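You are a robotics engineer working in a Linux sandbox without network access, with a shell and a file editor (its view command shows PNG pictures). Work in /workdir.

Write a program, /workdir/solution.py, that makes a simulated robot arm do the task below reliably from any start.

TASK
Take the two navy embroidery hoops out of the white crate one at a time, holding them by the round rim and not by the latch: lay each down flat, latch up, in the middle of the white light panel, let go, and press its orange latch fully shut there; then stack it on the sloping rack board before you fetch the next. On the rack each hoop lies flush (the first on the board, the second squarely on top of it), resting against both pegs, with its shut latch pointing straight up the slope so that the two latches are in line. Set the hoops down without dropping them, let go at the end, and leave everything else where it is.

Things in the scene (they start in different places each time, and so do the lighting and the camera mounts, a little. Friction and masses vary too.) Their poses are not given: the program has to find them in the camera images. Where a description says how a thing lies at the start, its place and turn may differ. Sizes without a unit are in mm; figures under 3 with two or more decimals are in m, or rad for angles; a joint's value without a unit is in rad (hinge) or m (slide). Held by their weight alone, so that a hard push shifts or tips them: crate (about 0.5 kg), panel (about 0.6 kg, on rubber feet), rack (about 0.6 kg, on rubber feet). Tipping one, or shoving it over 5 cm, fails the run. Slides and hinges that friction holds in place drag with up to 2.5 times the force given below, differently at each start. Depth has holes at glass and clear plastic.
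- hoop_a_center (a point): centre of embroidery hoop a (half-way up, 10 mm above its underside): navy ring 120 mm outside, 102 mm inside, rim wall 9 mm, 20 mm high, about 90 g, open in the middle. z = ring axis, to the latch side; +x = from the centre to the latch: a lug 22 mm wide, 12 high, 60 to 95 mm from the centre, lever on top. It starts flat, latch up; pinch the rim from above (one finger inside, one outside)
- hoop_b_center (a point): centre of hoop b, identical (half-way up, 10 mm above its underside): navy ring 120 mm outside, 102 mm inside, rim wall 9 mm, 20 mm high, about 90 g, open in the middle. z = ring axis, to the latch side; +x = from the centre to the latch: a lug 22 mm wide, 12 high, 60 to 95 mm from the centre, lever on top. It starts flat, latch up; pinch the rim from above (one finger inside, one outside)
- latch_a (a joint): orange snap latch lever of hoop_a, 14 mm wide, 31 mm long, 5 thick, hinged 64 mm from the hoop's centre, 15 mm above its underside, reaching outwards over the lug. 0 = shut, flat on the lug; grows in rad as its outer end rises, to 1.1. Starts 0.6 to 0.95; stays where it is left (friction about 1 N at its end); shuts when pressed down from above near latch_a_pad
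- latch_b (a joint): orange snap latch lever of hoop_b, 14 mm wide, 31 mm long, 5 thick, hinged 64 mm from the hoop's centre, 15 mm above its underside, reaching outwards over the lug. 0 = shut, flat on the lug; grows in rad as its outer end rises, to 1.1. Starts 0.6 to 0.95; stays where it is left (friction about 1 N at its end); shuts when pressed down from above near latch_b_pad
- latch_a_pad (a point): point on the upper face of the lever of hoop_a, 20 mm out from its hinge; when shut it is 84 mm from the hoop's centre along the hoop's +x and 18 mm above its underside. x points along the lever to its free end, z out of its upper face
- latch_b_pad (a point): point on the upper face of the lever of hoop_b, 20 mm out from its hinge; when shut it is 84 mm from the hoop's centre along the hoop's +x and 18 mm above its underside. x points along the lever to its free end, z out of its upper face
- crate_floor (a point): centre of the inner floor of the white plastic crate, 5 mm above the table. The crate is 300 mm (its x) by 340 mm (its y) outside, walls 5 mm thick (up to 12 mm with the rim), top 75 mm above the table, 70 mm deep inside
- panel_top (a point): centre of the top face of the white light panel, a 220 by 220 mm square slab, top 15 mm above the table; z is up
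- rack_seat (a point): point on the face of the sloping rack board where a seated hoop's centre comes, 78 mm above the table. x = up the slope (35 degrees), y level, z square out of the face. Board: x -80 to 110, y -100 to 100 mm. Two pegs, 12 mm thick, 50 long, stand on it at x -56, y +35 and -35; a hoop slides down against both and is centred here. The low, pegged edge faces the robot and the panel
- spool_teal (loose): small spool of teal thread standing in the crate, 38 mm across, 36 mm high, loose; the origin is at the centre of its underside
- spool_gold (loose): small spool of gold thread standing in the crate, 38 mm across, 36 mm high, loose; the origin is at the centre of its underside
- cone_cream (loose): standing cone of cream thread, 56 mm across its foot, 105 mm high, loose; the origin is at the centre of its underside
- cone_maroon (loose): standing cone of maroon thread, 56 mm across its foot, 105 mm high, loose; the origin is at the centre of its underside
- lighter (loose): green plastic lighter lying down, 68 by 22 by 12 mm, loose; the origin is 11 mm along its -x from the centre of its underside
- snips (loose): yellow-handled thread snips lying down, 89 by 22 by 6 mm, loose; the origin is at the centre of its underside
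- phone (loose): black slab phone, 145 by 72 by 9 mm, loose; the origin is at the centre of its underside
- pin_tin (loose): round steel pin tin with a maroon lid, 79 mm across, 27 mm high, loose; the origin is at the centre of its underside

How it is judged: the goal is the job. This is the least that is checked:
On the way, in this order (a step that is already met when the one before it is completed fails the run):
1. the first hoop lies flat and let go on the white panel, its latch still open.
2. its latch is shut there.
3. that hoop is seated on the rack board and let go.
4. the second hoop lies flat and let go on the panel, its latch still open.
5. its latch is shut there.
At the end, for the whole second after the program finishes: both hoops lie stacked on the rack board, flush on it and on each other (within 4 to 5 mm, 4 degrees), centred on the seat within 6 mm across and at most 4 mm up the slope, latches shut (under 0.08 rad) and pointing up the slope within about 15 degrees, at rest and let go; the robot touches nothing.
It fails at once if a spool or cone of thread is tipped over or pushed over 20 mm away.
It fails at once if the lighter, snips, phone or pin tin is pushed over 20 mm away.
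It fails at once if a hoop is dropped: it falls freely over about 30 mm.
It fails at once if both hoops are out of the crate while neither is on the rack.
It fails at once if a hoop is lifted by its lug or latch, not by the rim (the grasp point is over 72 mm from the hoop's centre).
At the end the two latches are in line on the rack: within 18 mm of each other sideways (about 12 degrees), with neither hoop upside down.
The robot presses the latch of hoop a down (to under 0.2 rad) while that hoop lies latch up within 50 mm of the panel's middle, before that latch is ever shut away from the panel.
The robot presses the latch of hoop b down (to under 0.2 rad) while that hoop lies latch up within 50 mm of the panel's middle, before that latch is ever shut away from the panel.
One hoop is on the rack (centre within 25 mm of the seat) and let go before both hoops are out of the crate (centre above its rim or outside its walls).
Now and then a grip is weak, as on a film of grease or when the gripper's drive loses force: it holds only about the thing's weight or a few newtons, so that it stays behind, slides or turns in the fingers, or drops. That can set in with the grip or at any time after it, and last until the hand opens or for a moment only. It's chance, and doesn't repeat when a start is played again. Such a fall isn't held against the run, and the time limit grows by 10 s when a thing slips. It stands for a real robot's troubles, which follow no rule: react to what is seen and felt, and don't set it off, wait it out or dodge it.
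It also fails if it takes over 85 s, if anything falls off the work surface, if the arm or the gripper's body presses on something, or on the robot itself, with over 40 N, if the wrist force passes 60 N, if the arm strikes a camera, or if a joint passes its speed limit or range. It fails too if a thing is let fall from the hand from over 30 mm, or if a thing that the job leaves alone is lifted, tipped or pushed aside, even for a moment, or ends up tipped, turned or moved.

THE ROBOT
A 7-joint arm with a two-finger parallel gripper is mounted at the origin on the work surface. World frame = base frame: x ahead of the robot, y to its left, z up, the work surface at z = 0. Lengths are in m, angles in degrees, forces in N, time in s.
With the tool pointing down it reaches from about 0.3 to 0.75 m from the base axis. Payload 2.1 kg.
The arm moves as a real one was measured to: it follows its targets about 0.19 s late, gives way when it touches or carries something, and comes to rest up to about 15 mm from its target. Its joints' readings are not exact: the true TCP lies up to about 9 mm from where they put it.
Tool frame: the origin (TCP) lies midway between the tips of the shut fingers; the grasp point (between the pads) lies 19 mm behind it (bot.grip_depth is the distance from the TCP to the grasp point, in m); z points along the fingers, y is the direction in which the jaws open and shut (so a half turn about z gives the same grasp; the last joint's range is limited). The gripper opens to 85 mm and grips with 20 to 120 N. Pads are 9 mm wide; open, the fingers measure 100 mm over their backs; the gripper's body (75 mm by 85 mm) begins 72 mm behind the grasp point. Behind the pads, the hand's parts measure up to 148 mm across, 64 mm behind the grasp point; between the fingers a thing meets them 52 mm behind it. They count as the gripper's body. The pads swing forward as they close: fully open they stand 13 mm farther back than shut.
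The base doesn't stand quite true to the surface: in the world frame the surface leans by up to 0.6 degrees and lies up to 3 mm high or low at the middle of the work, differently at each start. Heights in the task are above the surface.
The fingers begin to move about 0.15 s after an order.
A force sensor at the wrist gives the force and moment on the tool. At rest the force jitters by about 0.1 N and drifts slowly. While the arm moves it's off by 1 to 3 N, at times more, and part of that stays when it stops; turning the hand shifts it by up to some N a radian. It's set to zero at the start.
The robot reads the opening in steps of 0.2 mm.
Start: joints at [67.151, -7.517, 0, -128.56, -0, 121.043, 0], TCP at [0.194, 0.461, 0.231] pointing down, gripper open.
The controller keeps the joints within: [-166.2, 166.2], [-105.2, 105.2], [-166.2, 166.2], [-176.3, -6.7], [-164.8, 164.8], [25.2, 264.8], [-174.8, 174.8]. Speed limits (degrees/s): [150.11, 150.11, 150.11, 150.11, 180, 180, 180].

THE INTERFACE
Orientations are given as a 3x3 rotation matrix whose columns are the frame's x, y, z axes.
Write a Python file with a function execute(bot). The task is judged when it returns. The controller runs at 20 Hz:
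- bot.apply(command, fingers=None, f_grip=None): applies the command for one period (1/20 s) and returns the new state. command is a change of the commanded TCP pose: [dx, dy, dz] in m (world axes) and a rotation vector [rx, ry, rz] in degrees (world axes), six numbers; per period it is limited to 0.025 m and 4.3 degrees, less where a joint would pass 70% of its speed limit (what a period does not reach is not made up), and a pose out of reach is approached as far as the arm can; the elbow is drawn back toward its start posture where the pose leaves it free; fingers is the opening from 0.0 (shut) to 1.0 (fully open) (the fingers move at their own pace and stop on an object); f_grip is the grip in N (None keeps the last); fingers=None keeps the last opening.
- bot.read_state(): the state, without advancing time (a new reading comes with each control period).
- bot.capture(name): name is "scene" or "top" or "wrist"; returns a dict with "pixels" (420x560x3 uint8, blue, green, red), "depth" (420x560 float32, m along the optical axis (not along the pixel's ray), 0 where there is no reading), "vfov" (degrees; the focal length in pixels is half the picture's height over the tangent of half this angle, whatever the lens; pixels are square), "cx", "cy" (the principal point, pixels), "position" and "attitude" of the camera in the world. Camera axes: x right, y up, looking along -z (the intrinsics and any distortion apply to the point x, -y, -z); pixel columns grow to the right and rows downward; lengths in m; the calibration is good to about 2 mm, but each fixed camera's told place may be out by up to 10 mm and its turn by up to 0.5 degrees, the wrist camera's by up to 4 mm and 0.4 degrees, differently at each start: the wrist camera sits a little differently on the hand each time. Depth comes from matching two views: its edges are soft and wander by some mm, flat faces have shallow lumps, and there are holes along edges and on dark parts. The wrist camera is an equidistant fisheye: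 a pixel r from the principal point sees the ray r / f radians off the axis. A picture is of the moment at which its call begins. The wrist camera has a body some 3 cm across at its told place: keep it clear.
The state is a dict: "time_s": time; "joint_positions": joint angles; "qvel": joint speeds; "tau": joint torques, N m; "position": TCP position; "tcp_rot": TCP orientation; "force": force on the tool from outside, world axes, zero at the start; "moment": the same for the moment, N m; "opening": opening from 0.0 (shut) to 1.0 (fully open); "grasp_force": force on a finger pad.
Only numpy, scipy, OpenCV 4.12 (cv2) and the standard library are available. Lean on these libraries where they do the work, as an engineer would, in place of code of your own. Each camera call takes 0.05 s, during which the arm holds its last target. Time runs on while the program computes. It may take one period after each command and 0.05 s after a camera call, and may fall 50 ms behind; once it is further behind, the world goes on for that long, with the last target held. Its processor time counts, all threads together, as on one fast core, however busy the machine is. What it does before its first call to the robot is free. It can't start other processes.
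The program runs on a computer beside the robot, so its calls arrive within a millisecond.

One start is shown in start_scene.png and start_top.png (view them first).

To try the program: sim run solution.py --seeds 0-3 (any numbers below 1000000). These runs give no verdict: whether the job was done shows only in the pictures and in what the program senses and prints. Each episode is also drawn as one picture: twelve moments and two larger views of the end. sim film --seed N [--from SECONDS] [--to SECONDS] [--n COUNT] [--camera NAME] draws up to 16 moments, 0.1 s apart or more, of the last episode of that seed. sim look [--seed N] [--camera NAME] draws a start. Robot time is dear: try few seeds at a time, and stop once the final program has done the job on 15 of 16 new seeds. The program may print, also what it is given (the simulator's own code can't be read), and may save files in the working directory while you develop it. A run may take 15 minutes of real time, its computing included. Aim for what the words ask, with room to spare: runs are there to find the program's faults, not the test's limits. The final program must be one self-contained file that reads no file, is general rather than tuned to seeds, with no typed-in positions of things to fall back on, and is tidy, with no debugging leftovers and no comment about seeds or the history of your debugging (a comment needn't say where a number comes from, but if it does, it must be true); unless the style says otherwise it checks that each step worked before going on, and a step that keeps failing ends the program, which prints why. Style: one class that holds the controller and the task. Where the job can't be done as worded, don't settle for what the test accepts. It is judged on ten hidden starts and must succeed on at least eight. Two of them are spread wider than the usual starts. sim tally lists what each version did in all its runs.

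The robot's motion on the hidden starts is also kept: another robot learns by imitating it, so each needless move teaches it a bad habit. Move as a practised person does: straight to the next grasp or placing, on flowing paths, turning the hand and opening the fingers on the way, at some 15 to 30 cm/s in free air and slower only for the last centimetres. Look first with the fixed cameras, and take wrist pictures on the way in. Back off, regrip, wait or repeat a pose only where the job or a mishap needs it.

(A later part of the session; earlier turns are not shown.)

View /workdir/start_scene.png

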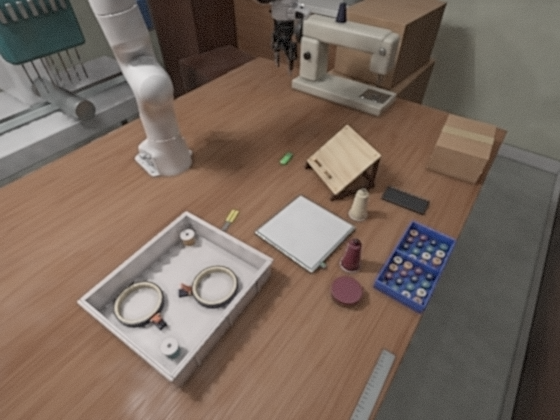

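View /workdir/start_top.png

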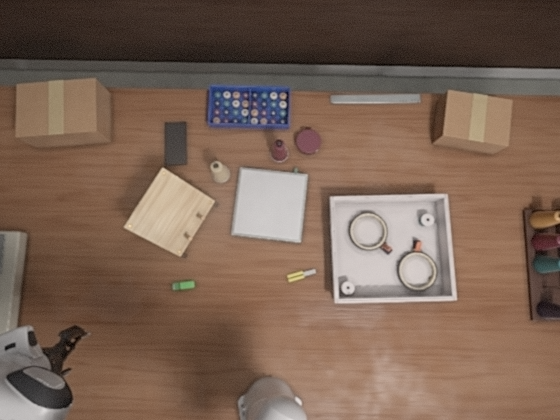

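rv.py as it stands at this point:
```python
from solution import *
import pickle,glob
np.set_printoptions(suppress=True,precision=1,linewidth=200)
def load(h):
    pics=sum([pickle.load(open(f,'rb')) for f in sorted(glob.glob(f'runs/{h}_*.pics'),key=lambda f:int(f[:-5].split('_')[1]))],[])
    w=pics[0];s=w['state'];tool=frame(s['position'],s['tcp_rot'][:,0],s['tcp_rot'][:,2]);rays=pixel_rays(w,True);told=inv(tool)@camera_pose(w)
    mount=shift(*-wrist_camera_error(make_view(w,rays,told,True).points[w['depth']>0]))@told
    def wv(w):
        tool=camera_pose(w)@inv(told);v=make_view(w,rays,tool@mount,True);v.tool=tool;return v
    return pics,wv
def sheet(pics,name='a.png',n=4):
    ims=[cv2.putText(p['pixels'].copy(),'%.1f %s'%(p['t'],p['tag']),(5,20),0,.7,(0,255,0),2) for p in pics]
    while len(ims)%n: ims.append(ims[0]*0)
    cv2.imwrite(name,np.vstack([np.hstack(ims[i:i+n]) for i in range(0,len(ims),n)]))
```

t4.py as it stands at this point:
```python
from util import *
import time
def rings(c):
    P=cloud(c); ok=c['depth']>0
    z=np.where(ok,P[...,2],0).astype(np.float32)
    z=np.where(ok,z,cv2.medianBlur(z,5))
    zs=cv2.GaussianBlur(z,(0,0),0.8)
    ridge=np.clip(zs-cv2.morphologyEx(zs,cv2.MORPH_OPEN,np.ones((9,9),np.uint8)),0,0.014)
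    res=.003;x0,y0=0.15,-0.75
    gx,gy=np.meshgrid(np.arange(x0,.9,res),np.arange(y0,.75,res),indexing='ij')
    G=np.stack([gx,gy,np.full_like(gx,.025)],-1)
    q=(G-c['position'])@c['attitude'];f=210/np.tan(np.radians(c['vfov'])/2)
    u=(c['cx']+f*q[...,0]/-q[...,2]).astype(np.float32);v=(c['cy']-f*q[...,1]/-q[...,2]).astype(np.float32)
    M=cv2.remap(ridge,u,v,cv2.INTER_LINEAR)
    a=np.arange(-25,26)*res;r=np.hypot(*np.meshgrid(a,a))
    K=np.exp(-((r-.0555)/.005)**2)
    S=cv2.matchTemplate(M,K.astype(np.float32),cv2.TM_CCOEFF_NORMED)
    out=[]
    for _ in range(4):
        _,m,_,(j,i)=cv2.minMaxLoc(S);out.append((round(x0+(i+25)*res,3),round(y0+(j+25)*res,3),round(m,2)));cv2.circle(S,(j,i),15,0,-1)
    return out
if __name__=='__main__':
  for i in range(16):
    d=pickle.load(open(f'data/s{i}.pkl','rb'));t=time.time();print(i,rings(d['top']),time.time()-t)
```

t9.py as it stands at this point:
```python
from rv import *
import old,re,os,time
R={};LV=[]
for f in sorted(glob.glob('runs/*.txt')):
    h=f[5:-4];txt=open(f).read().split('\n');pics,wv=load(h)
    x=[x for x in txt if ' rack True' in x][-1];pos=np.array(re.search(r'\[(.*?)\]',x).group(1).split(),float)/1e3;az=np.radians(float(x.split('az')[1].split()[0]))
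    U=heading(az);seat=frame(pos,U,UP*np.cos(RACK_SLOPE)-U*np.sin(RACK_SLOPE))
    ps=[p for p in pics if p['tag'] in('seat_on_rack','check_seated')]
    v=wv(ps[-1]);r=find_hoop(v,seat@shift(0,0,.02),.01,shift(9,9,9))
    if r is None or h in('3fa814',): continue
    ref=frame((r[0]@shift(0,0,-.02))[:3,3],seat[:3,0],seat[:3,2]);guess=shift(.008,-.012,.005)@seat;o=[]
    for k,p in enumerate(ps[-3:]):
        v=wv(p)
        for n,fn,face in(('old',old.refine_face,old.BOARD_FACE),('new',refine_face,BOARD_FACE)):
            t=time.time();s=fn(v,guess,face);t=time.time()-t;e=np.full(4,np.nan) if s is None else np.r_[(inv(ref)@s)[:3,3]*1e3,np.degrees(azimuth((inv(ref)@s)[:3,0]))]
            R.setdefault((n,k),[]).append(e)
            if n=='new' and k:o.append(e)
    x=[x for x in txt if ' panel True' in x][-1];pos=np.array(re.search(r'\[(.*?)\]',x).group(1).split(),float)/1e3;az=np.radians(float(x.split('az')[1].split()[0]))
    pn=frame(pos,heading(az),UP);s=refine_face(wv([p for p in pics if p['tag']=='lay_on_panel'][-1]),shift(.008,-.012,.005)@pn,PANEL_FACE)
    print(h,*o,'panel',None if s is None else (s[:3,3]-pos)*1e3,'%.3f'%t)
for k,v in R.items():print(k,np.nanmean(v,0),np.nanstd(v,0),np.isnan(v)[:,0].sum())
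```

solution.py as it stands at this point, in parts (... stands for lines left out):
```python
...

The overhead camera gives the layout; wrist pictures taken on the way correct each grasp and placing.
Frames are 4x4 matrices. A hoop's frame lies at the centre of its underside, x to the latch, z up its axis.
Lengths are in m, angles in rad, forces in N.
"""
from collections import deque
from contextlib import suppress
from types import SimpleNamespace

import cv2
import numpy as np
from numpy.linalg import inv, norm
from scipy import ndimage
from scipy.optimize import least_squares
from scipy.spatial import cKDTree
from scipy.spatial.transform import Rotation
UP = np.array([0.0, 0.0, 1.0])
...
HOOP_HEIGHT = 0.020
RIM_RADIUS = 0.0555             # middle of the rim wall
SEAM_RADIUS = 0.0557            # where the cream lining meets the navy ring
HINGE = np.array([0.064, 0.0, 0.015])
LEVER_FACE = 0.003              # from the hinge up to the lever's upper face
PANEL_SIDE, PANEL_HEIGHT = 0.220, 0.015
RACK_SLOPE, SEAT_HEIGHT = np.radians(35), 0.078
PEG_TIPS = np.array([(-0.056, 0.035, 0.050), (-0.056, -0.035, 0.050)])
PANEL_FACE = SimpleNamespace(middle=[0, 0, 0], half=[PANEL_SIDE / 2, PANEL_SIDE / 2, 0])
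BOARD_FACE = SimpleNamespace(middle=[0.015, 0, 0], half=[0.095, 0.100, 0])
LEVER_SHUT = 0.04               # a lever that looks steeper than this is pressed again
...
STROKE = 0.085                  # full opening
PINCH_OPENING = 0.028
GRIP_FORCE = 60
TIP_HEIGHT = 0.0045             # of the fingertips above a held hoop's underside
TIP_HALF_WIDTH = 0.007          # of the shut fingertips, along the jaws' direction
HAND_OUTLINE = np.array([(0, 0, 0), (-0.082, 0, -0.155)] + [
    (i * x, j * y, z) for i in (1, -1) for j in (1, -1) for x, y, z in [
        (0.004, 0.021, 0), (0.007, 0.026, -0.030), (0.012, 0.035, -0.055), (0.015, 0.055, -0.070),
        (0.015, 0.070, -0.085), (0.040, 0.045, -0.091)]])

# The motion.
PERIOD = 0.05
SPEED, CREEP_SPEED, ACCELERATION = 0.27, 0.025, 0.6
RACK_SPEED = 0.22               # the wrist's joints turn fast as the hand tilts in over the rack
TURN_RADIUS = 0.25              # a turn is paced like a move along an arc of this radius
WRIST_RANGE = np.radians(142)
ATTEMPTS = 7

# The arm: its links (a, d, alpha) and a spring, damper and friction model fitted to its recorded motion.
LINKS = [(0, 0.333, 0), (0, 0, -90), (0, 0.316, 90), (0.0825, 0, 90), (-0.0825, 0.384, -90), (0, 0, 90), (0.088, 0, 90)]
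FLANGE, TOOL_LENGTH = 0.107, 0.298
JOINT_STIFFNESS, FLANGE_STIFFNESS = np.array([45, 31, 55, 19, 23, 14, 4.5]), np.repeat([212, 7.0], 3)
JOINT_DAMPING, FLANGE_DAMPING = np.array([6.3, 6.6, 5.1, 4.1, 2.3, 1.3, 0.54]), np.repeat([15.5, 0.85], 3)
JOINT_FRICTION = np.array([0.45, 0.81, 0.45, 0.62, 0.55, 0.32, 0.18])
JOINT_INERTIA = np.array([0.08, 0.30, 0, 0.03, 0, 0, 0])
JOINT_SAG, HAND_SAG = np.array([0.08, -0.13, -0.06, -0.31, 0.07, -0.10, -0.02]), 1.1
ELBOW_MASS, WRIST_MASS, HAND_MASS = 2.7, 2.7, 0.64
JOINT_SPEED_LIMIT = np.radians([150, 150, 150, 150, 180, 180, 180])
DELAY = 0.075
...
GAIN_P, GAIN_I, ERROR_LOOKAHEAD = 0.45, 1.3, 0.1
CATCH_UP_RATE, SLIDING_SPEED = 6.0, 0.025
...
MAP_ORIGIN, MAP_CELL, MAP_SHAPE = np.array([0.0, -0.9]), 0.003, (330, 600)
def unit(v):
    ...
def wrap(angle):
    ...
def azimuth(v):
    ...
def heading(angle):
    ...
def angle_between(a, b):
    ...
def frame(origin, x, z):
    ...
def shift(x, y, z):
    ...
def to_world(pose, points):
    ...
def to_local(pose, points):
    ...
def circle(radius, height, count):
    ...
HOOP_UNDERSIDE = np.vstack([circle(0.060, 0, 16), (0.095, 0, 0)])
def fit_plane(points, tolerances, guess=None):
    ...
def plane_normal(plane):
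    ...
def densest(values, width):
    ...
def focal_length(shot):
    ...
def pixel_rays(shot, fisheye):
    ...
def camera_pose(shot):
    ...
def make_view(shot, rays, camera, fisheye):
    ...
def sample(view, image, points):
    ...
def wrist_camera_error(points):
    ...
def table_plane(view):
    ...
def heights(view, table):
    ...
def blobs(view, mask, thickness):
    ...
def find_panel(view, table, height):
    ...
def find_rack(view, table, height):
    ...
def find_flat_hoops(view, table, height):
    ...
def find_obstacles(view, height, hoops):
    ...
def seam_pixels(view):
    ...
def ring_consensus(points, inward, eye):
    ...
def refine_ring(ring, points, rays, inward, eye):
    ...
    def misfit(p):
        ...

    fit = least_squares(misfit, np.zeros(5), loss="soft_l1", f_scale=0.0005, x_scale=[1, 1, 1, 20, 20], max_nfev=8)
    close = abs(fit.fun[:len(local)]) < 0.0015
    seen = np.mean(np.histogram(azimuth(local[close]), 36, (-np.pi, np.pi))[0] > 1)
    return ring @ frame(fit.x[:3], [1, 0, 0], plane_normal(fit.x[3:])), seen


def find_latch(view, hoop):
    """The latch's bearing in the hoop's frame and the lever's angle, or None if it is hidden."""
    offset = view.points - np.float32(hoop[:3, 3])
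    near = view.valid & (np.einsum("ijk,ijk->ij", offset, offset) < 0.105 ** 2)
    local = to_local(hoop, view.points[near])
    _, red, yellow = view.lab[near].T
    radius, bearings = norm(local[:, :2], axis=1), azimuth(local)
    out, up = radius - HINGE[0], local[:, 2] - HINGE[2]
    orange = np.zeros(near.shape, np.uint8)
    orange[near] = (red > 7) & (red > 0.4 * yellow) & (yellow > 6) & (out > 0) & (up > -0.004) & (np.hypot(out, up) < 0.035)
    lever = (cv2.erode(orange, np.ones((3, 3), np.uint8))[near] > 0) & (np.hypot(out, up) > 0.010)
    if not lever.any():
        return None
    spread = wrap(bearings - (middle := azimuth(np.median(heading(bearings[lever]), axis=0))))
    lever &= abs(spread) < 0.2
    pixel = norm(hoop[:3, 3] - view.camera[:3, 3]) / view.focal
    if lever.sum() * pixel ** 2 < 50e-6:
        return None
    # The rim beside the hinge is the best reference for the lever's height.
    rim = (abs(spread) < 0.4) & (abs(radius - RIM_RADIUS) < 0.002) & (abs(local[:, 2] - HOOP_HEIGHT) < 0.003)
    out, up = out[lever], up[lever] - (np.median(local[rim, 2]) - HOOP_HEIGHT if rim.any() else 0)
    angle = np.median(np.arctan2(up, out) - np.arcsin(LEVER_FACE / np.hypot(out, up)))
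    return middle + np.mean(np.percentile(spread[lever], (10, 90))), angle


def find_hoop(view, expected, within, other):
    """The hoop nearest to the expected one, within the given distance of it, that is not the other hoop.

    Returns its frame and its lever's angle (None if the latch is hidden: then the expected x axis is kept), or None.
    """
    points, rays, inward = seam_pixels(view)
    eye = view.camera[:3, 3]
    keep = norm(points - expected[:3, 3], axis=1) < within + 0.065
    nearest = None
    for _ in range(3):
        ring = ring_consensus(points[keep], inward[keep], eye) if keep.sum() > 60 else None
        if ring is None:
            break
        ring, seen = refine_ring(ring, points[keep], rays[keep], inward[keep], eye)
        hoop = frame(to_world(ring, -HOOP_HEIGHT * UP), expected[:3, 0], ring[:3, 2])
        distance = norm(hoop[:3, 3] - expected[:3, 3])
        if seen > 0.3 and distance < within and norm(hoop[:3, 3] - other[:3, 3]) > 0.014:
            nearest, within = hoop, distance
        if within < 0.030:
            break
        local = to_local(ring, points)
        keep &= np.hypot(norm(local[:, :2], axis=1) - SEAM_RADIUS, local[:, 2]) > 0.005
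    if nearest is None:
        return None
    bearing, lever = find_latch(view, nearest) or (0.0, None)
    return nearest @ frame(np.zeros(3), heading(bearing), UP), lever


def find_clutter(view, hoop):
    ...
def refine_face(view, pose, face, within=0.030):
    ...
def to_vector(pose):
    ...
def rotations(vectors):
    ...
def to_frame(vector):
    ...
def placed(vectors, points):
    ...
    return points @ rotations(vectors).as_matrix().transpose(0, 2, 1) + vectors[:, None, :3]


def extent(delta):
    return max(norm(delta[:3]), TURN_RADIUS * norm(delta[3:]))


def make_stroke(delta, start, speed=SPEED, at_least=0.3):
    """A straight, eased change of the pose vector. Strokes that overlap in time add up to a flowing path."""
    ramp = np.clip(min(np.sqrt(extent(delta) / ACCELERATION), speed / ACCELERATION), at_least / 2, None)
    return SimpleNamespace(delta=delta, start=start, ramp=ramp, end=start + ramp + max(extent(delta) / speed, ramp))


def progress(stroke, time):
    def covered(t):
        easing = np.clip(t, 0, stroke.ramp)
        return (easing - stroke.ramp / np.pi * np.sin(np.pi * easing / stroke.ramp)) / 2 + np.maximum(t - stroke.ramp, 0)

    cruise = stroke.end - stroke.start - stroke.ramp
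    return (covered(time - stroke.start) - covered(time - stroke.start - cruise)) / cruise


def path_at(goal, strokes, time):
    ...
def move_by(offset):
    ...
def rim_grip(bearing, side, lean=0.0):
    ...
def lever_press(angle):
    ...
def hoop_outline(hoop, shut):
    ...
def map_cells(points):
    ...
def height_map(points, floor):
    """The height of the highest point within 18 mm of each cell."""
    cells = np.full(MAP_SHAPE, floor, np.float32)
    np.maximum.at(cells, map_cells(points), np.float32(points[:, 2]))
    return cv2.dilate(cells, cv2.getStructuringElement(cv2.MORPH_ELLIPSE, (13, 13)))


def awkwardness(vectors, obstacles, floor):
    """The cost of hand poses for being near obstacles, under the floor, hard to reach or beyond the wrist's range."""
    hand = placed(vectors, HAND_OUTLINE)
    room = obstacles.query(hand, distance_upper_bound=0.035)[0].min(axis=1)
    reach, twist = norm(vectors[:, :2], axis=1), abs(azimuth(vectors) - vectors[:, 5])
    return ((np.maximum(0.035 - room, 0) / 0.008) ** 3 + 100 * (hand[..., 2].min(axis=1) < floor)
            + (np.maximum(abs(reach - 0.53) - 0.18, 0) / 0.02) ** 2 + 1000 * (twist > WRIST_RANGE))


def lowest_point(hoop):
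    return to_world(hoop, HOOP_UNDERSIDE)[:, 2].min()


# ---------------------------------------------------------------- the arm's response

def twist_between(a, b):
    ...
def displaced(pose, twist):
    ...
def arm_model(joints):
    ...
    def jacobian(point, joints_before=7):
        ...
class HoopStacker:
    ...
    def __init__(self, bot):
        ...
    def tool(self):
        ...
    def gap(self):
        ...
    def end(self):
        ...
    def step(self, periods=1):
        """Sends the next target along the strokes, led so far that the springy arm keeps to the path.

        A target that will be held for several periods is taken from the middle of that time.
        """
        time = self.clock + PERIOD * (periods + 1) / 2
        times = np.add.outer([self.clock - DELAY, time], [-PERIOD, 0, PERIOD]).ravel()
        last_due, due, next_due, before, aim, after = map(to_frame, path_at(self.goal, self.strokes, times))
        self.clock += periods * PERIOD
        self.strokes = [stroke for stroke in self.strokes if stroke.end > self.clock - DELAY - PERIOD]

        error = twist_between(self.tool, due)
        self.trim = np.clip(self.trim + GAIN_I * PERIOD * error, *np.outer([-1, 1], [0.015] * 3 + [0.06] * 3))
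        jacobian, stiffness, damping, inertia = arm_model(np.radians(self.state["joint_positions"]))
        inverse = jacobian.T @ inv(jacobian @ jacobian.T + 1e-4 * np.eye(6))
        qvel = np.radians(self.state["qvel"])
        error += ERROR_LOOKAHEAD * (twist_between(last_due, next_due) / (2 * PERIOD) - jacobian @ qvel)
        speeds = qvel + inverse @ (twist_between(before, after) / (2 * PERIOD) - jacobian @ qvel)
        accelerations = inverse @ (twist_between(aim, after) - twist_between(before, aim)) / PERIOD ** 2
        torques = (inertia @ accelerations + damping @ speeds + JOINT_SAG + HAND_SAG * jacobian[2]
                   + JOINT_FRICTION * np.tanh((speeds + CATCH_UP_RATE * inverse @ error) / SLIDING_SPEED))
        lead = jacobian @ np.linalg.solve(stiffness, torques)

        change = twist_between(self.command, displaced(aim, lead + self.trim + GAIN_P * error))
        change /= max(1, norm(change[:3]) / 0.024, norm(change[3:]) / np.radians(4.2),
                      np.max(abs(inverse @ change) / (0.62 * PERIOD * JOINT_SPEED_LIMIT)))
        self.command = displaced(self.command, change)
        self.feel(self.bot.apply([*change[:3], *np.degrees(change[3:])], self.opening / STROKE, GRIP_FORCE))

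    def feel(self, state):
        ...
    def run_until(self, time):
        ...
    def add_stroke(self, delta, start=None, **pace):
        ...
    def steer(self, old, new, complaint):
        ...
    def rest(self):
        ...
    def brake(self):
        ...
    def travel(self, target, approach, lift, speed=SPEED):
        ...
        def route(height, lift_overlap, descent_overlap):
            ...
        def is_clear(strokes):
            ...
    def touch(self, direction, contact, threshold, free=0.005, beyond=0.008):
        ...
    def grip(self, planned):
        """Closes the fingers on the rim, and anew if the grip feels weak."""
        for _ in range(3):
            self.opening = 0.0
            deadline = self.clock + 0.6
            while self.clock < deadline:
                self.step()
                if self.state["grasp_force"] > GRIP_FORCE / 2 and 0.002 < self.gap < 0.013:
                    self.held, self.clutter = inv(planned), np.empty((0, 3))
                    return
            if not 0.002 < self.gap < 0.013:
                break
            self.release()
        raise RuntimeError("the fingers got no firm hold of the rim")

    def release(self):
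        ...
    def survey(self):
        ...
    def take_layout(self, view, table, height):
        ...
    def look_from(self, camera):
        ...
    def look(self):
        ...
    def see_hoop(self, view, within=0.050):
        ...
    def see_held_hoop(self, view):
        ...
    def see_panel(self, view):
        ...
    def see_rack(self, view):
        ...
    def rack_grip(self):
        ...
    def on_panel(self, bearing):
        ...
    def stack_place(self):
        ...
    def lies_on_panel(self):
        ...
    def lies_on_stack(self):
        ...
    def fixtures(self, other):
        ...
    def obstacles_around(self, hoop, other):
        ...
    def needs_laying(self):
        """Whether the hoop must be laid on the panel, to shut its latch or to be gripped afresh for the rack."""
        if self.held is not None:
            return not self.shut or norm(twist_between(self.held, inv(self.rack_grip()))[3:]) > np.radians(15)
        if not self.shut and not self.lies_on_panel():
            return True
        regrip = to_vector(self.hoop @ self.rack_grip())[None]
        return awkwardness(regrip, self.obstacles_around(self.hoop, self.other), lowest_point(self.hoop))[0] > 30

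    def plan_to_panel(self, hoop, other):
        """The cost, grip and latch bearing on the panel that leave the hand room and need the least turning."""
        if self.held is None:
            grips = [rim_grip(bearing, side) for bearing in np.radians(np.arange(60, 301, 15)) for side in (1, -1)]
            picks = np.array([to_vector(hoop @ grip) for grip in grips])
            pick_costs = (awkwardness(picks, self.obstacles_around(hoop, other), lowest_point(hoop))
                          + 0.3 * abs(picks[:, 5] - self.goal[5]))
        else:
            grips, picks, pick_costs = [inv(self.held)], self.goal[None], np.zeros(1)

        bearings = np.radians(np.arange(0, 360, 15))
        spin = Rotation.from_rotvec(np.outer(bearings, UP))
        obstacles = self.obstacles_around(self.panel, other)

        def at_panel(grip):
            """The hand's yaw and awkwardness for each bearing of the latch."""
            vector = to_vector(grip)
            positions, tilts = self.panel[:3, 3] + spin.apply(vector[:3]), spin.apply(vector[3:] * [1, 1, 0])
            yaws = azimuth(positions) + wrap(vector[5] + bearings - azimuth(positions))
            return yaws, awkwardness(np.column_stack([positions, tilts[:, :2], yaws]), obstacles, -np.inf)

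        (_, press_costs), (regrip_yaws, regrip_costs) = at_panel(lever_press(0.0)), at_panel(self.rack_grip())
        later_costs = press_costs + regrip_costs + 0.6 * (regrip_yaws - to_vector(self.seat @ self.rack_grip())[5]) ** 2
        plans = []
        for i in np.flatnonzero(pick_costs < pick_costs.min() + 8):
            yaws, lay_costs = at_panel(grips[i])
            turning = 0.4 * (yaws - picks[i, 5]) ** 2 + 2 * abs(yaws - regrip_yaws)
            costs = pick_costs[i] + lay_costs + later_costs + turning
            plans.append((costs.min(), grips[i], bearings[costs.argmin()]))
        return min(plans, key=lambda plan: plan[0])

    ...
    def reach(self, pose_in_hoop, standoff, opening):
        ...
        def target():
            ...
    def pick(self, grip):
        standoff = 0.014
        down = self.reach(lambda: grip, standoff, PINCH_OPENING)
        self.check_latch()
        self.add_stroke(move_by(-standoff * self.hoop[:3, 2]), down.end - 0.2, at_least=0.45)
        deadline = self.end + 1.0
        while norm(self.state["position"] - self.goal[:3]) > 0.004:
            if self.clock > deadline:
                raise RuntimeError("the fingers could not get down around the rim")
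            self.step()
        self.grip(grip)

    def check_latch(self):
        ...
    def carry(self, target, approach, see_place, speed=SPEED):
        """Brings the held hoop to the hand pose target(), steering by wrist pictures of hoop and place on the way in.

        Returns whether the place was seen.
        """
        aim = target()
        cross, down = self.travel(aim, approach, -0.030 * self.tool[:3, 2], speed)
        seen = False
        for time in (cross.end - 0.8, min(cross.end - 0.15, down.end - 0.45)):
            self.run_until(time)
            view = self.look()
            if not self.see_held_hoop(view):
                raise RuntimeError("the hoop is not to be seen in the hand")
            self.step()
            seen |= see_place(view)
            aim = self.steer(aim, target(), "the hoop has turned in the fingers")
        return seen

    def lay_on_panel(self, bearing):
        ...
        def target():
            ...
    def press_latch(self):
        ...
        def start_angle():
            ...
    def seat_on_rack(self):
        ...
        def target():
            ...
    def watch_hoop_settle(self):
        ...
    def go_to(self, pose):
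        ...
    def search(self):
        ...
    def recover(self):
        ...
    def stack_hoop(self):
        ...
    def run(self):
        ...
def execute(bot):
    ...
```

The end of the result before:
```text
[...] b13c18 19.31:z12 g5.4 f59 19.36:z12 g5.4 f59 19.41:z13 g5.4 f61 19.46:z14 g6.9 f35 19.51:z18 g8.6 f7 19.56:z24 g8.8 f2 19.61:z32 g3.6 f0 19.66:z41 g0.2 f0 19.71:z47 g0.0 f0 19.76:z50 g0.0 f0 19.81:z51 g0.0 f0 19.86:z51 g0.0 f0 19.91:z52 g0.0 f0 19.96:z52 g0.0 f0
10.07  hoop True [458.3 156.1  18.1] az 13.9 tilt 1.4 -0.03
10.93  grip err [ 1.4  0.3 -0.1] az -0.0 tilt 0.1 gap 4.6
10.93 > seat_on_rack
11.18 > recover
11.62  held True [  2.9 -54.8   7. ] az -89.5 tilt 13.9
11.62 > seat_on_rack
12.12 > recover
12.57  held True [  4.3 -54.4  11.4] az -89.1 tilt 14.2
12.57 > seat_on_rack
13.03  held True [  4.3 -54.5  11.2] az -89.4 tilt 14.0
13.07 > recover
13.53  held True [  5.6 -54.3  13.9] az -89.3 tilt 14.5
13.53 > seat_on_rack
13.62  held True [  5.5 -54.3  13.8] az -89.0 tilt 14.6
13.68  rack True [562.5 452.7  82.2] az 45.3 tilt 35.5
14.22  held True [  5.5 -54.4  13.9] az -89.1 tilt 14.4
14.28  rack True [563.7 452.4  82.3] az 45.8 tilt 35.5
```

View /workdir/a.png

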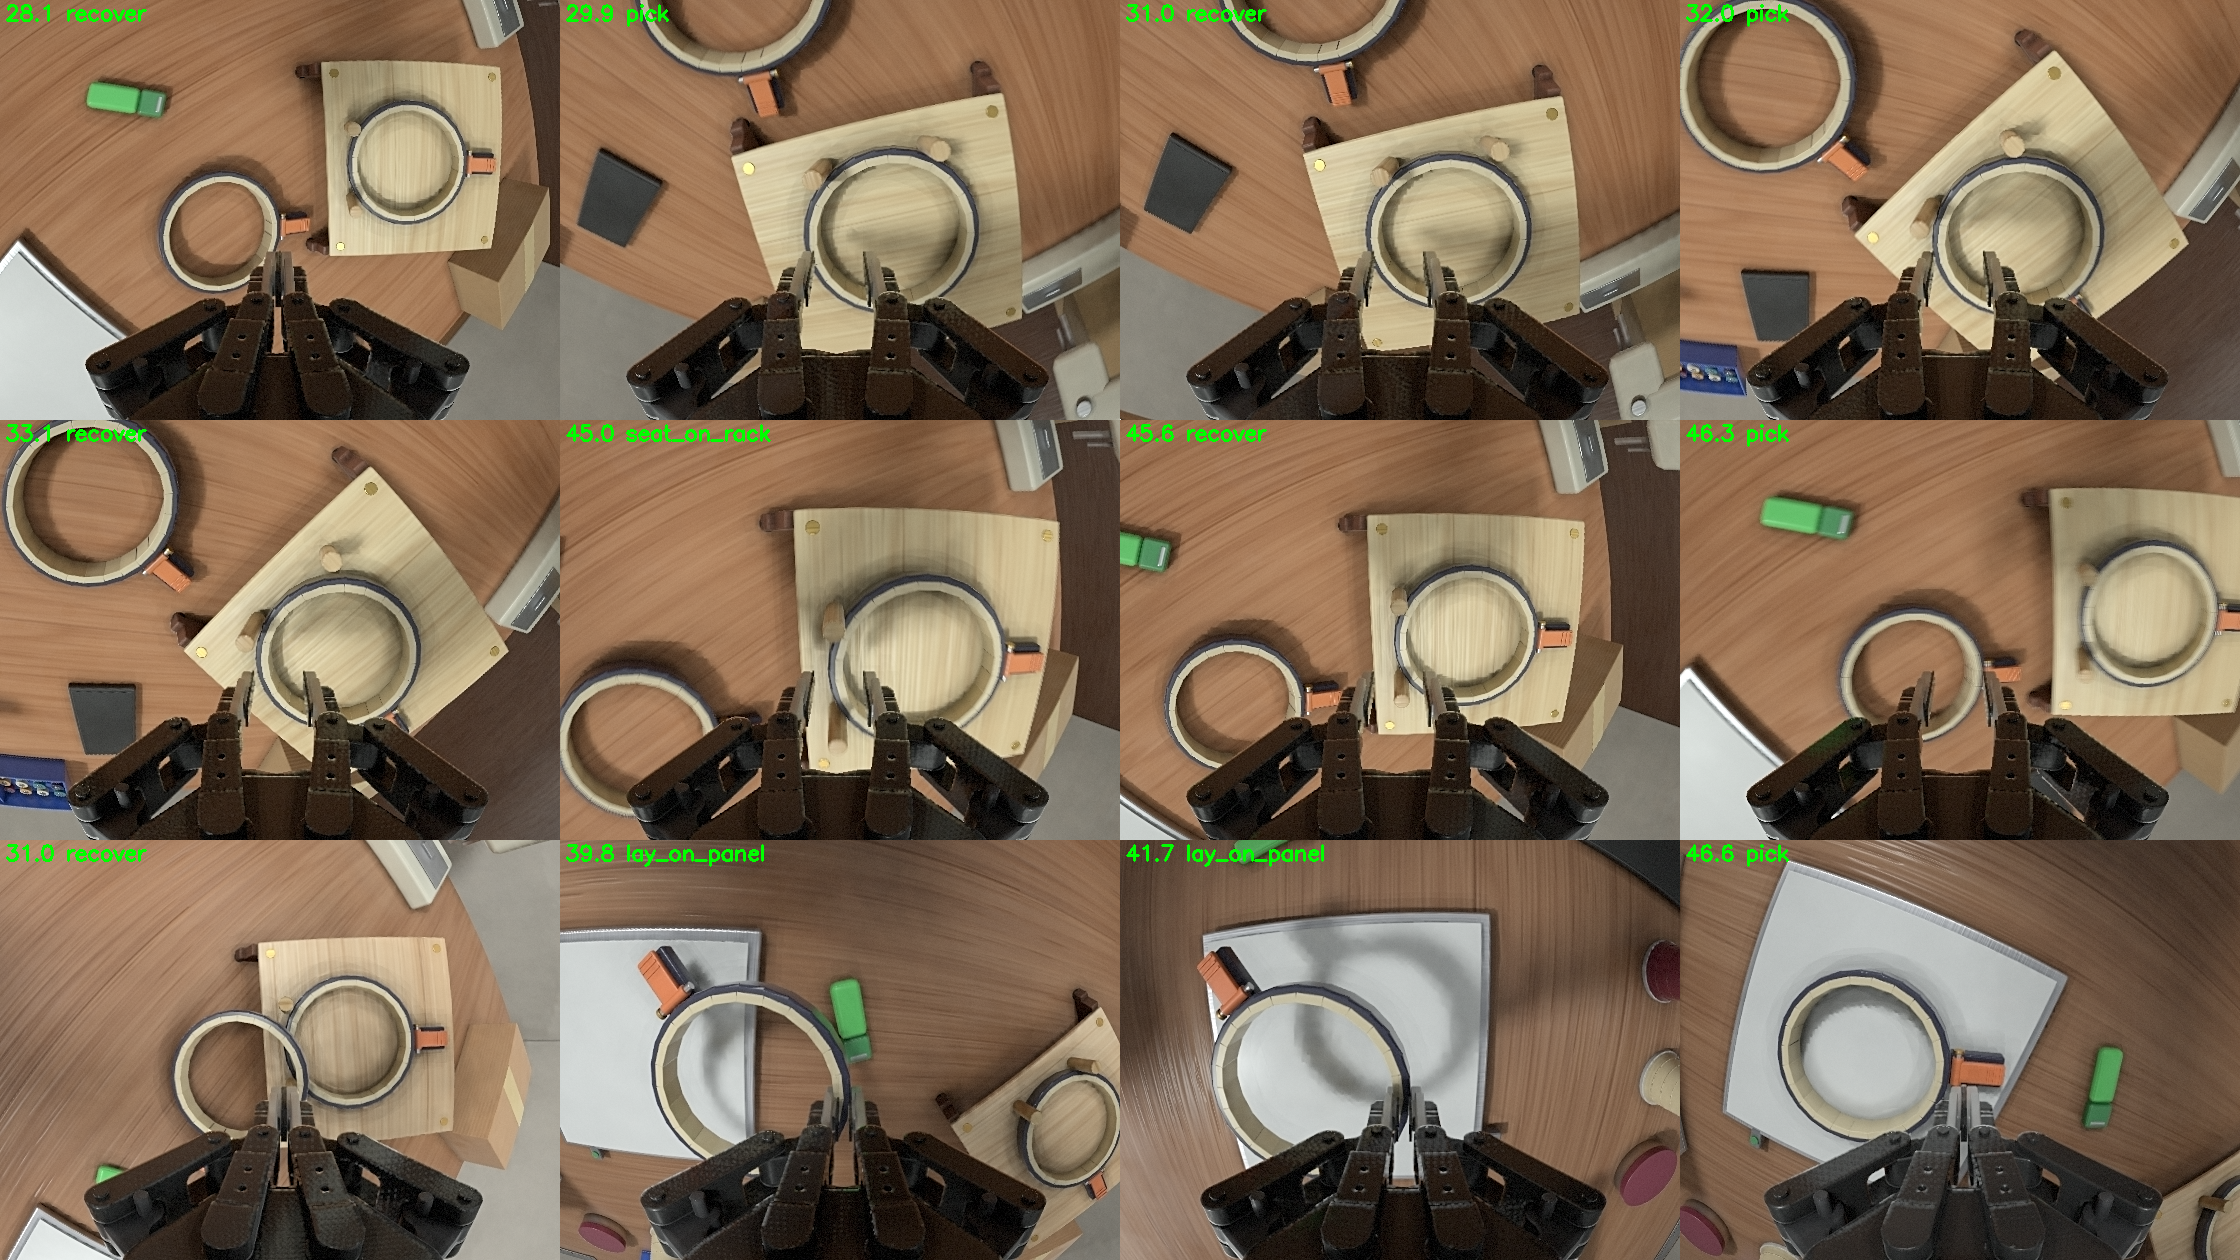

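```bash
cd /workdir; python3 -c "
import pickle,numpy as np
np.set_printoptions(suppress=True,precision=0,linewidth=200)
for h,a,b,k in (('b13c18',30.5,49,10),('4ca138',45.5,47,3)):
  L,_=pickle.load(open(f'runs/{h}.pkl','rb'))
  for l in L[::k]:
    if a<l['time_s']<b: print('%.2f'%l['time_s'],l['joint_positions'],np.degrees(l['exp'][3:]),(l['position']-l['exp'][:3])*1e3,l['trim'][:3]*1e3,np.degrees(l['trim'][3:]))
"
```

```text
30.61 [  31.    3.   12. -143.   91.  166.   -1.] [ 34. -14. -43.] [-0.  1.  0.] [ 1.  1. -0.] [-0. -0. -0.]
31.26 [  32.   -5.    9. -149.   81.  163.    8.] [ 34. -14. -43.] [-0. -0. -0.] [ 1.  1. -0.] [-0. -0. -0.]
31.76 [  35.   -4.    9. -148.   86.  168.  -17.] [ 32. -17. -21.] [0. 1. 0.] [ 1.  1. -0.] [-0. -0. -0.]
32.26 [  39.   -1.    9. -145.   95.  175.  -55.] [ 30. -21.   9.] [ 1. -0.  0.] [ 1.  0. -1.] [-0. -0. -0.]
32.76 [  44.    3.    6. -140.  114.  182. -104.] [ 27. -25.  40.] [-0.  0.  0.] [ 1.  0. -1.] [-0.  0. -0.]
33.26 [  72.    7.  -23. -133.  141.  184. -161.] [ 24. -28.  70.] [-2.  2. -2.] [ 1. -0. -1.] [-1. -1.  2.]
33.76 [ 115.   19.  -61. -137.  131.  178. -172.] [ 21. -32. 101.] [-9. -0. -9.] [ 4. -2.  2.] [-2. -1.  2.]
34.31 [ 133.   46.  -76. -142.  120.  160. -175.] [ 19. -37. 138.] [ -5.   2. -11.] [ 6. -1.  7.] [-2. -2.  2.]
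34.86 [ 136.   64.  -77. -141.  120.  151. -171.] [ 19. -37. 142.] [ 4. -4.  2.] [3. 2. 6.] [-2. -2.  2.]
35.52 [ 144.   61.  -83. -146.  115.  152. -167.] [ 19. -37. 142.] [ 2. -1.  4.] [2. 2. 4.] [-2. -2.  2.]
36.02 [ 144.   54.  -83. -148.  120.  152. -154.] [ 22. -34. 121.] [ 1. -0.  3.] [0. 3. 2.] [-2. -1.  2.]
36.58 [ 141.   39.  -82. -150.  127.  155. -136.] [ 26. -28.  88.] [0. 0. 1.] [0. 3. 1.] [-2. -1.  2.]
37.12 [ 129.   35.  -72. -146.  133.  153. -126.] [ 29. -25.  69.] [3. 3. 8.] [-1.  2. -1.] [-2. -1.  2.]
37.62 [ 124.   38.  -67. -144.  134.  152. -126.] [ 29. -25.  69.] [-2.  0. -1.] [-2.  2. -3.] [-2. -1.  2.]
38.12 [ 132.   31.  -75. -147.  132.  158. -127.] [ 29. -25.  69.] [3. 6. 7.] [-2. -0. -3.] [-2. -1.  2.]
38.62 [ 141.   15.  -89. -152.  118.  167. -115.] [ 26. -22.  57.] [-4. -0. -4.] [-0. -2. -4.] [-2. -1.  2.]
39.12 [ 115.   -5.  -73. -155.   75.  179.  -68.] [ 18. -16.  28.] [-15.  21.  -9.] [ 5. -4.  1.] [-1. -1.  0.]
39.62 [  69.   -5.  -39. -159.   27.  175.  -14.] [ 11. -10.  -2.] [-26.  39.  -4.] [ 15. -15.   3.] [-2.  3. -3.]
40.17 [  50.   -2.  -31. -150.    8.  157.   23.] [  4.  -5. -28.] [-23.  36.  -0.] [ 15. -15.   6.] [-2.  3. -3.]
40.73 [  41.   -1.  -28. -143.    2.  147.   43.] [  4.  -5. -35.] [-3.  9. -3.] [ 14. -15.   4.] [-1.  3. -3.]
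41.23 [  35.    4.  -25. -140.    4.  146.   68.] [  3.  -3. -65.] [1. 6. 0.] [ 14. -15.   4.] [-0.  3. -3.]
41.83 [  29.   11.  -25. -136.    7.  145.   97.] [   1.   -1. -102.] [-1.  4. -2.] [ 14. -15.   5.] [ 1.  3. -3.]
42.33 [  24.   16.  -21. -135.    9.  149.  102.] [  -0.   -1. -109.] [-2.  6.  0.] [ 15. -15.   5.] [ 2.  2. -3.]
42.83 [  21.   16.  -17. -135.    8.  150.  102.] [  -1.   -0. -106.] [0. 1. 1.] [ 15. -15.   4.] [ 2.  1. -3.]
43.33 [  19.   10.  -15. -135.    3.  143.  102.] [  -1.   -0. -103.] [-1.  6.  1.] [ 15. -15.   3.] [ 2.  1. -3.]
43.83 [  17.    5.  -10. -138.    1.  144.   76.] [ -1.  -0. -74.] [-1.  6.  1.] [ 15. -15.   3.] [ 2.  1. -3.]
44.33 [  16.    3.   -7. -142.    1.  145.   48.] [ -1.  -0. -43.] [-2.  6.  1.] [ 15. -15.   3.] [ 2.  1. -3.]
44.83 [  16.    1.   -4. -145.    1.  146.   20.] [ -1.  -0. -12.] [-2.  4.  0.] [ 15. -15.   2.] [ 2.  1. -3.]
45.42 [  18.    0.   -3. -149.    4.  151.  -12.] [ 1. -1. 21.] [ 2.  4. -1.] [ 15. -15.   2.] [ 1.  1. -3.]
45.92 [  18.    5.   -2. -149.    4.  155.  -12.] [ 1. -1. 21.] [1. 4. 0.] [ 14. -15.   2.] [ 0.  2. -3.]
46.42 [  17.    3.   -2. -148.    4.  152.  -15.] [ 2. -1. 24.] [ 1.  6. -1.] [ 13. -15.   2.] [-0.  2. -3.]
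47.02 [   9.   13.   -7. -130.   -1.  131.  -21.] [-4. 11. 21.] [-1.  8. -1.] [ 13. -15.   1.] [-1.  2. -3.]
47.52 [   8.   18.   -7. -129.   -2.  134.  -21.] [-5. 12. 21.] [-0.  5. -0.] [ 14. -15.   2.] [-2.  2. -3.]
48.02 [   8.   18.   -7. -129.   -3.  134.  -20.] [-5. 12. 21.] [-0.  7.  0.] [ 14. -15.   2.] [-3.  2. -3.]
48.52 [   8.   18.   -6. -129.   -3.  134.  -20.] [-5. 12. 21.] [-0.  7. -0.] [ 14. -15.   2.] [-3.  1. -3.]
45.67 [  23.    8.   11. -137.   75.  163.  -13.] [ 33. -14. -23.] [-0. -0. -0.] [ 1.  0. -0.] [-0. -0. -0.]
45.83 [  24.    8.   11. -137.   74.  163.  -12.] [ 32. -14. -23.] [-0. -0. -1.] [1. 0. 0.] [ 0. -0. -0.]
45.98 [  24.    7.    9. -139.   65.  163.   -4.] [ 29. -12. -24.] [-1. -2. -2.] [1. 0. 0.] [ 0. -0. -0.]
46.17 [  25.    7.    5. -141.   43.  162.   16.] [ 19.  -9. -26.] [1. 7. 4.] [1. 0. 0.] [-0.  0. -0.]
46.33 [  26.    7.    3. -142.   32.  160.   27.] [ 11.  -5. -28.] [ 0. 25. 13.] [ 1. -2. -1.] [-1.  0. -0.]
46.52 [  27.    8.   -1. -141.   18.  155.   38.] [  4.   0. -30.] [-4. 32. 26.] [ 1. -8. -5.] [-2.  1. -0.]
46.67 [  28.   11.   -4. -140.    8.  152.   47.] [  1.  -0. -30.] [-5. 10. 22.] [  2. -13. -10.] [-3.  2. -1.]
46.83 [  29.   16.   -6. -138.    1.  154.   52.] [  0.  -1. -30.] [ -0. -13.  -3.] [  2. -13. -13.] [-3.  2. -1.]
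46.98 [  28.   17.   -6. -138.    1.  155.   52.] [ -1.  -0. -30.] [1. 1. 2.] [  2. -12. -12.] [-3.  2. -1.]
```

```bash
cd /workdir; python3 - <<'E'
s=open('solution.py').read()
def rep(a,b,n=1):
    global s
    assert s.count(a)==1,a
    s=s.replace(a,b)
def between(a,b,new):
    global s
    i=s.index(a);j=s.index(b,i);s=s[:i]+new+s[j:]
# ghost rings, false latches
rep('''def find_latch(''','''def is_open_inside(view, ring):
    """Whether the depth falls away inside the ring, as it does at a hoop's top but not at its foot."""
    inside = to_world(ring, circle(0.043, 0, 48))[None]
    rise = to_local(ring, sample(view, view.points, inside)[0])[:, 2]
    rise = rise[rise < 0.025]
    return len(rise) > 0 and np.median(rise) < -0.007


def find_latch(''')
rep('''        if seen > 0.3 and distance < within and norm(hoop[:3, 3] - other[:3, 3]) > 0.014:''','''        if seen > 0.3 and distance < within and norm(hoop[:3, 3] - other[:3, 3]) > 0.014 and is_open_inside(view, ring):''')
rep("    for _ in range(3):\n        ring =","    for _ in range(4):\n        ring =")
rep('''    lever &= abs(spread) < 0.2
    pixel = norm(hoop[:3, 3] - view.camera[:3, 3]) / view.focal
    if lever.sum() * pixel ** 2 < 50e-6:
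''','''    stray, lever = np.sum(lever & (abs(spread) > 0.2)), lever & (abs(spread) < 0.2)
    pixel = norm(hoop[:3, 3] - view.camera[:3, 3]) / view.focal
    if lever.sum() * pixel ** 2 < 50e-6 or stray > 0.4 * lever.sum():
''')
rep('''        if not self.shut and not self.lies_on_panel():
''','''        if self.lever is None or not (self.shut or self.lies_on_panel()):
''')
# pacing
between("TURN_RADIUS =","WRIST_RANGE","TURN_RADIUS, TILT_RADIUS = 0.25, 0.55   # turning and tilting are paced like moves along arcs of these radii\n")
between("def make_stroke(","def progress",'''def make_stroke(delta, start, speed=SPEED, at_least=0.3):
    """A straight, eased change of the pose vector. Strokes that overlap in time add up to a flowing path."""
    length = max(extent(delta), TILT_RADIUS * norm(delta[3:5]))
    ramp = max(min(np.sqrt(length / ACCELERATION), speed / ACCELERATION), at_least / 2)
    return SimpleNamespace(delta=delta, start=start, ramp=ramp, end=start + ramp + max(length / speed, ramp))


''')
rep("[0.015] * 3 + [0.06] * 3","[0.06] * 3 + [0.25] * 3")
rep('''        change /= max(1, norm(change[:3]) / 0.024, norm(change[3:]) / np.radians(4.2),
                      np.max(abs(inverse @ change) / (0.62 * PERIOD * JOINT_SPEED_LIMIT)))
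''','''        excess = max(1, norm(change[:3]) / 0.024, norm(change[3:]) / np.radians(4.2),
                     np.max(abs(inverse @ change) / (0.62 * PERIOD * JOINT_SPEED_LIMIT)))
        change /= excess
        self.clock -= PERIOD * max(0, 1 - 1.5 / excess)     # the path waits for an arm that is at its speed limits
''')
rep("jolt > 25","jolt > 20");rep("deadline = self.end + 1.0","deadline = self.end + 0.7")
between("def awkwardness(","def lowest_point",'''def last_joint(vectors):
    """Roughly the last joint's angle in each pose. The forearm's roll, needed to tilt sideways, takes its share."""
    tilt_bearing, tilt = azimuth(vectors[:, 3:5]) + np.pi / 2 - azimuth(vectors), norm(vectors[:, 3:5], axis=1)
    roll = np.arctan2(np.sin(tilt) * np.sin(tilt_bearing), FOREARM_LEAN - np.sin(tilt) * np.cos(tilt_bearing))
    return azimuth(vectors) - vectors[:, 5] - 0.9 * roll


def awkwardness(vectors, obstacles, floor):
    """The cost of hand poses for being near obstacles, under the floor, far out, tilted or beyond the wrist's range."""
    hand = placed(vectors, HAND_OUTLINE)
    room = obstacles.query(hand, distance_upper_bound=0.035)[0].min(axis=1)
    reach, tilt = norm(vectors[:, :2], axis=1), norm(vectors[:, 3:5], axis=1)
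    return ((np.maximum(0.035 - room, 0) / 0.008) ** 3 + 100 * (hand[..., 2].min(axis=1) < floor)
            + (np.maximum(abs(reach - 0.53) - 0.18, 0) / 0.02) ** 2 + (tilt / 0.35) ** 3
            + 1000 * (abs(last_joint(vectors)) > WRIST_RANGE))


''')
rep("WRIST_RANGE =","FOREARM_LEAN = 0.545            # sine of the forearm's usual angle to the vertical\nWRIST_RANGE =")
rep('''            grips = [rim_grip(bearing, side) for bearing in np.radians(np.arange(60, 301, 15)) for side in (1, -1)]
''','''            leans = np.radians([0, -20, 20] if angle_between(hoop[:3, 2], UP) > np.radians(15) else [0])
            grips = [rim_grip(*choice) for choice in product(np.radians(np.arange(60, 301, 15)), (1, -1), leans)]
''')
rep("from types import","from itertools import product\nfrom types import")
rep('''        cross, down = self.travel(aim, approach, -0.030 * self.tool[:3, 2], speed)
''','''        lift = max(0.030 - norm((self.tool @ self.held - self.hoop)[:3, 3]), 0.001)
        cross, down = self.travel(aim, approach, -lift * self.tool[:3, 2], speed)
''')
open('solution.py','w').write(s)
E
cat > t10.py <<'E'
from rv import *
import solution as S
# every recorded picture: would the stricter tests reject what the run accepted?
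import re
tot=bad=0
for f in sorted(glob.glob('runs/*.txt')):
    h=f[5:-4];pics,wv=load(h);T=np.array([p['t'] for p in pics])
    for x in open(f):
        m=re.match(r'\s*([\d.]+)\s+(hoop|held) True \[(.*?)\] az (\S+) tilt (\S+) ?(\S*)',x)
        if not m: continue
        v=wv(pics[np.searchsorted(T,float(m[1]))-1]);c=np.array(m[3].split(),float)/1e3
        if m[2]=='held':c=to_world(v.tool,c)
        r=find_hoop(v,shift(*c)@shift(.004,0,0),.05,shift(9,9,9));tot+=1
        if r is None or norm(r[0][:3,3]-c)>.004 or (r[1] is None and m[6] not in('None','')): bad+=1;print(h,x.strip(),'->',r and (r[0][:3,3]*1e3,r[1]))
print(tot,bad)
E
OMP_NUM_THREADS=1 python3 t10.py; python3 -c "
from solution import *
import pickle
for h in('b13c18','4ca138','0ad4a8'):
  L,_=pickle.load(open(f'runs/{h}.pkl','rb'));V=np.array([l['exp'] for l in L]);q=np.array([l['joint_positions'][6] for l in L]);e=np.degrees(last_joint(V))-q;print(h,np.percentile(abs(e),(50,90,99)))"
```

```text
4ca138 28.06  hoop True [507.5 444.3  58.3] az 51.5 tilt 32.8 1.17 -> (array([510.1, 424.1,  75.7]), np.float64(0.0045789891260189924))
4ca138 28.16  hoop True [506.8 443.7  58.4] az 50.9 tilt 33.0 1.11 -> (array([510.3, 424. ,  75.6]), np.float64(0.012962591758125613))
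4ca138 29.93  hoop True [509.4 442.6  58.7] az 50.9 tilt 32.5 None -> (array([513.3, 422.7,  74.9]), None)
4ca138 30.93  hoop True [519.9 446.8  60.4] az 50.9 tilt 32.7 None -> (array([523.3, 426.8,  77.1]), None)
4ca138 31.07  hoop True [520.1 446.5  60.3] az 51.0 tilt 32.3 None -> (array([523.6, 426.8,  76.9]), None)
4ca138 31.55  hoop True [520.6 447.1  60.9] az 50.9 tilt 32.7 None -> (array([523.5, 426.8,  76.9]), None)
b13c18 30.96  hoop True [424.2 362.   39.1] az -131.0 tilt 38.9 0.1 -> (array([424.2, 362. ,  39.1]), None)
b13c18 31.06  hoop True [424.5 362.2  39.3] az -129.9 tilt 38.8 0.11 -> (array([424.5, 362.2,  39.3]), None)
b13c18 33.91  hoop True [422.8 361.3  41. ] az -121.2 tilt 37.8 0.1 -> (array([422.8, 361.3,  41. ]), None)
b13c18 34.36  hoop True [422.6 363.5  43.3] az -123.1 tilt 38.1 0.1 -> (array([422.6, 363.5,  43.3]), None)
b13c18 35.21  hoop True [421.7 365.   44.3] az -122.9 tilt 38.1 0.11 -> (array([421.7, 365. ,  44.3]), None)
b13c18 35.31  hoop True [421.8 365.   44.4] az -122.9 tilt 38.1 0.09 -> (array([421.8, 365. ,  44.4]), None)
b13c18 36.48  hoop True [422.2 364.9  43.1] az -124.2 tilt 38.0 0.09 -> (array([422.2, 364.9,  43.1]), None)
b13c18 36.88  hoop True [422.4 364.9  42.5] az -125.0 tilt 37.8 0.09 -> (array([422.4, 364.9,  42.5]), None)
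658 14
b13c18 [  4.19888192  30.51277445 243.1172131 ]
4ca138 [ 2.55050323 12.48649394 20.83187962]
0ad4a8 [ 1.79938812 12.95520135 15.94188811]
```

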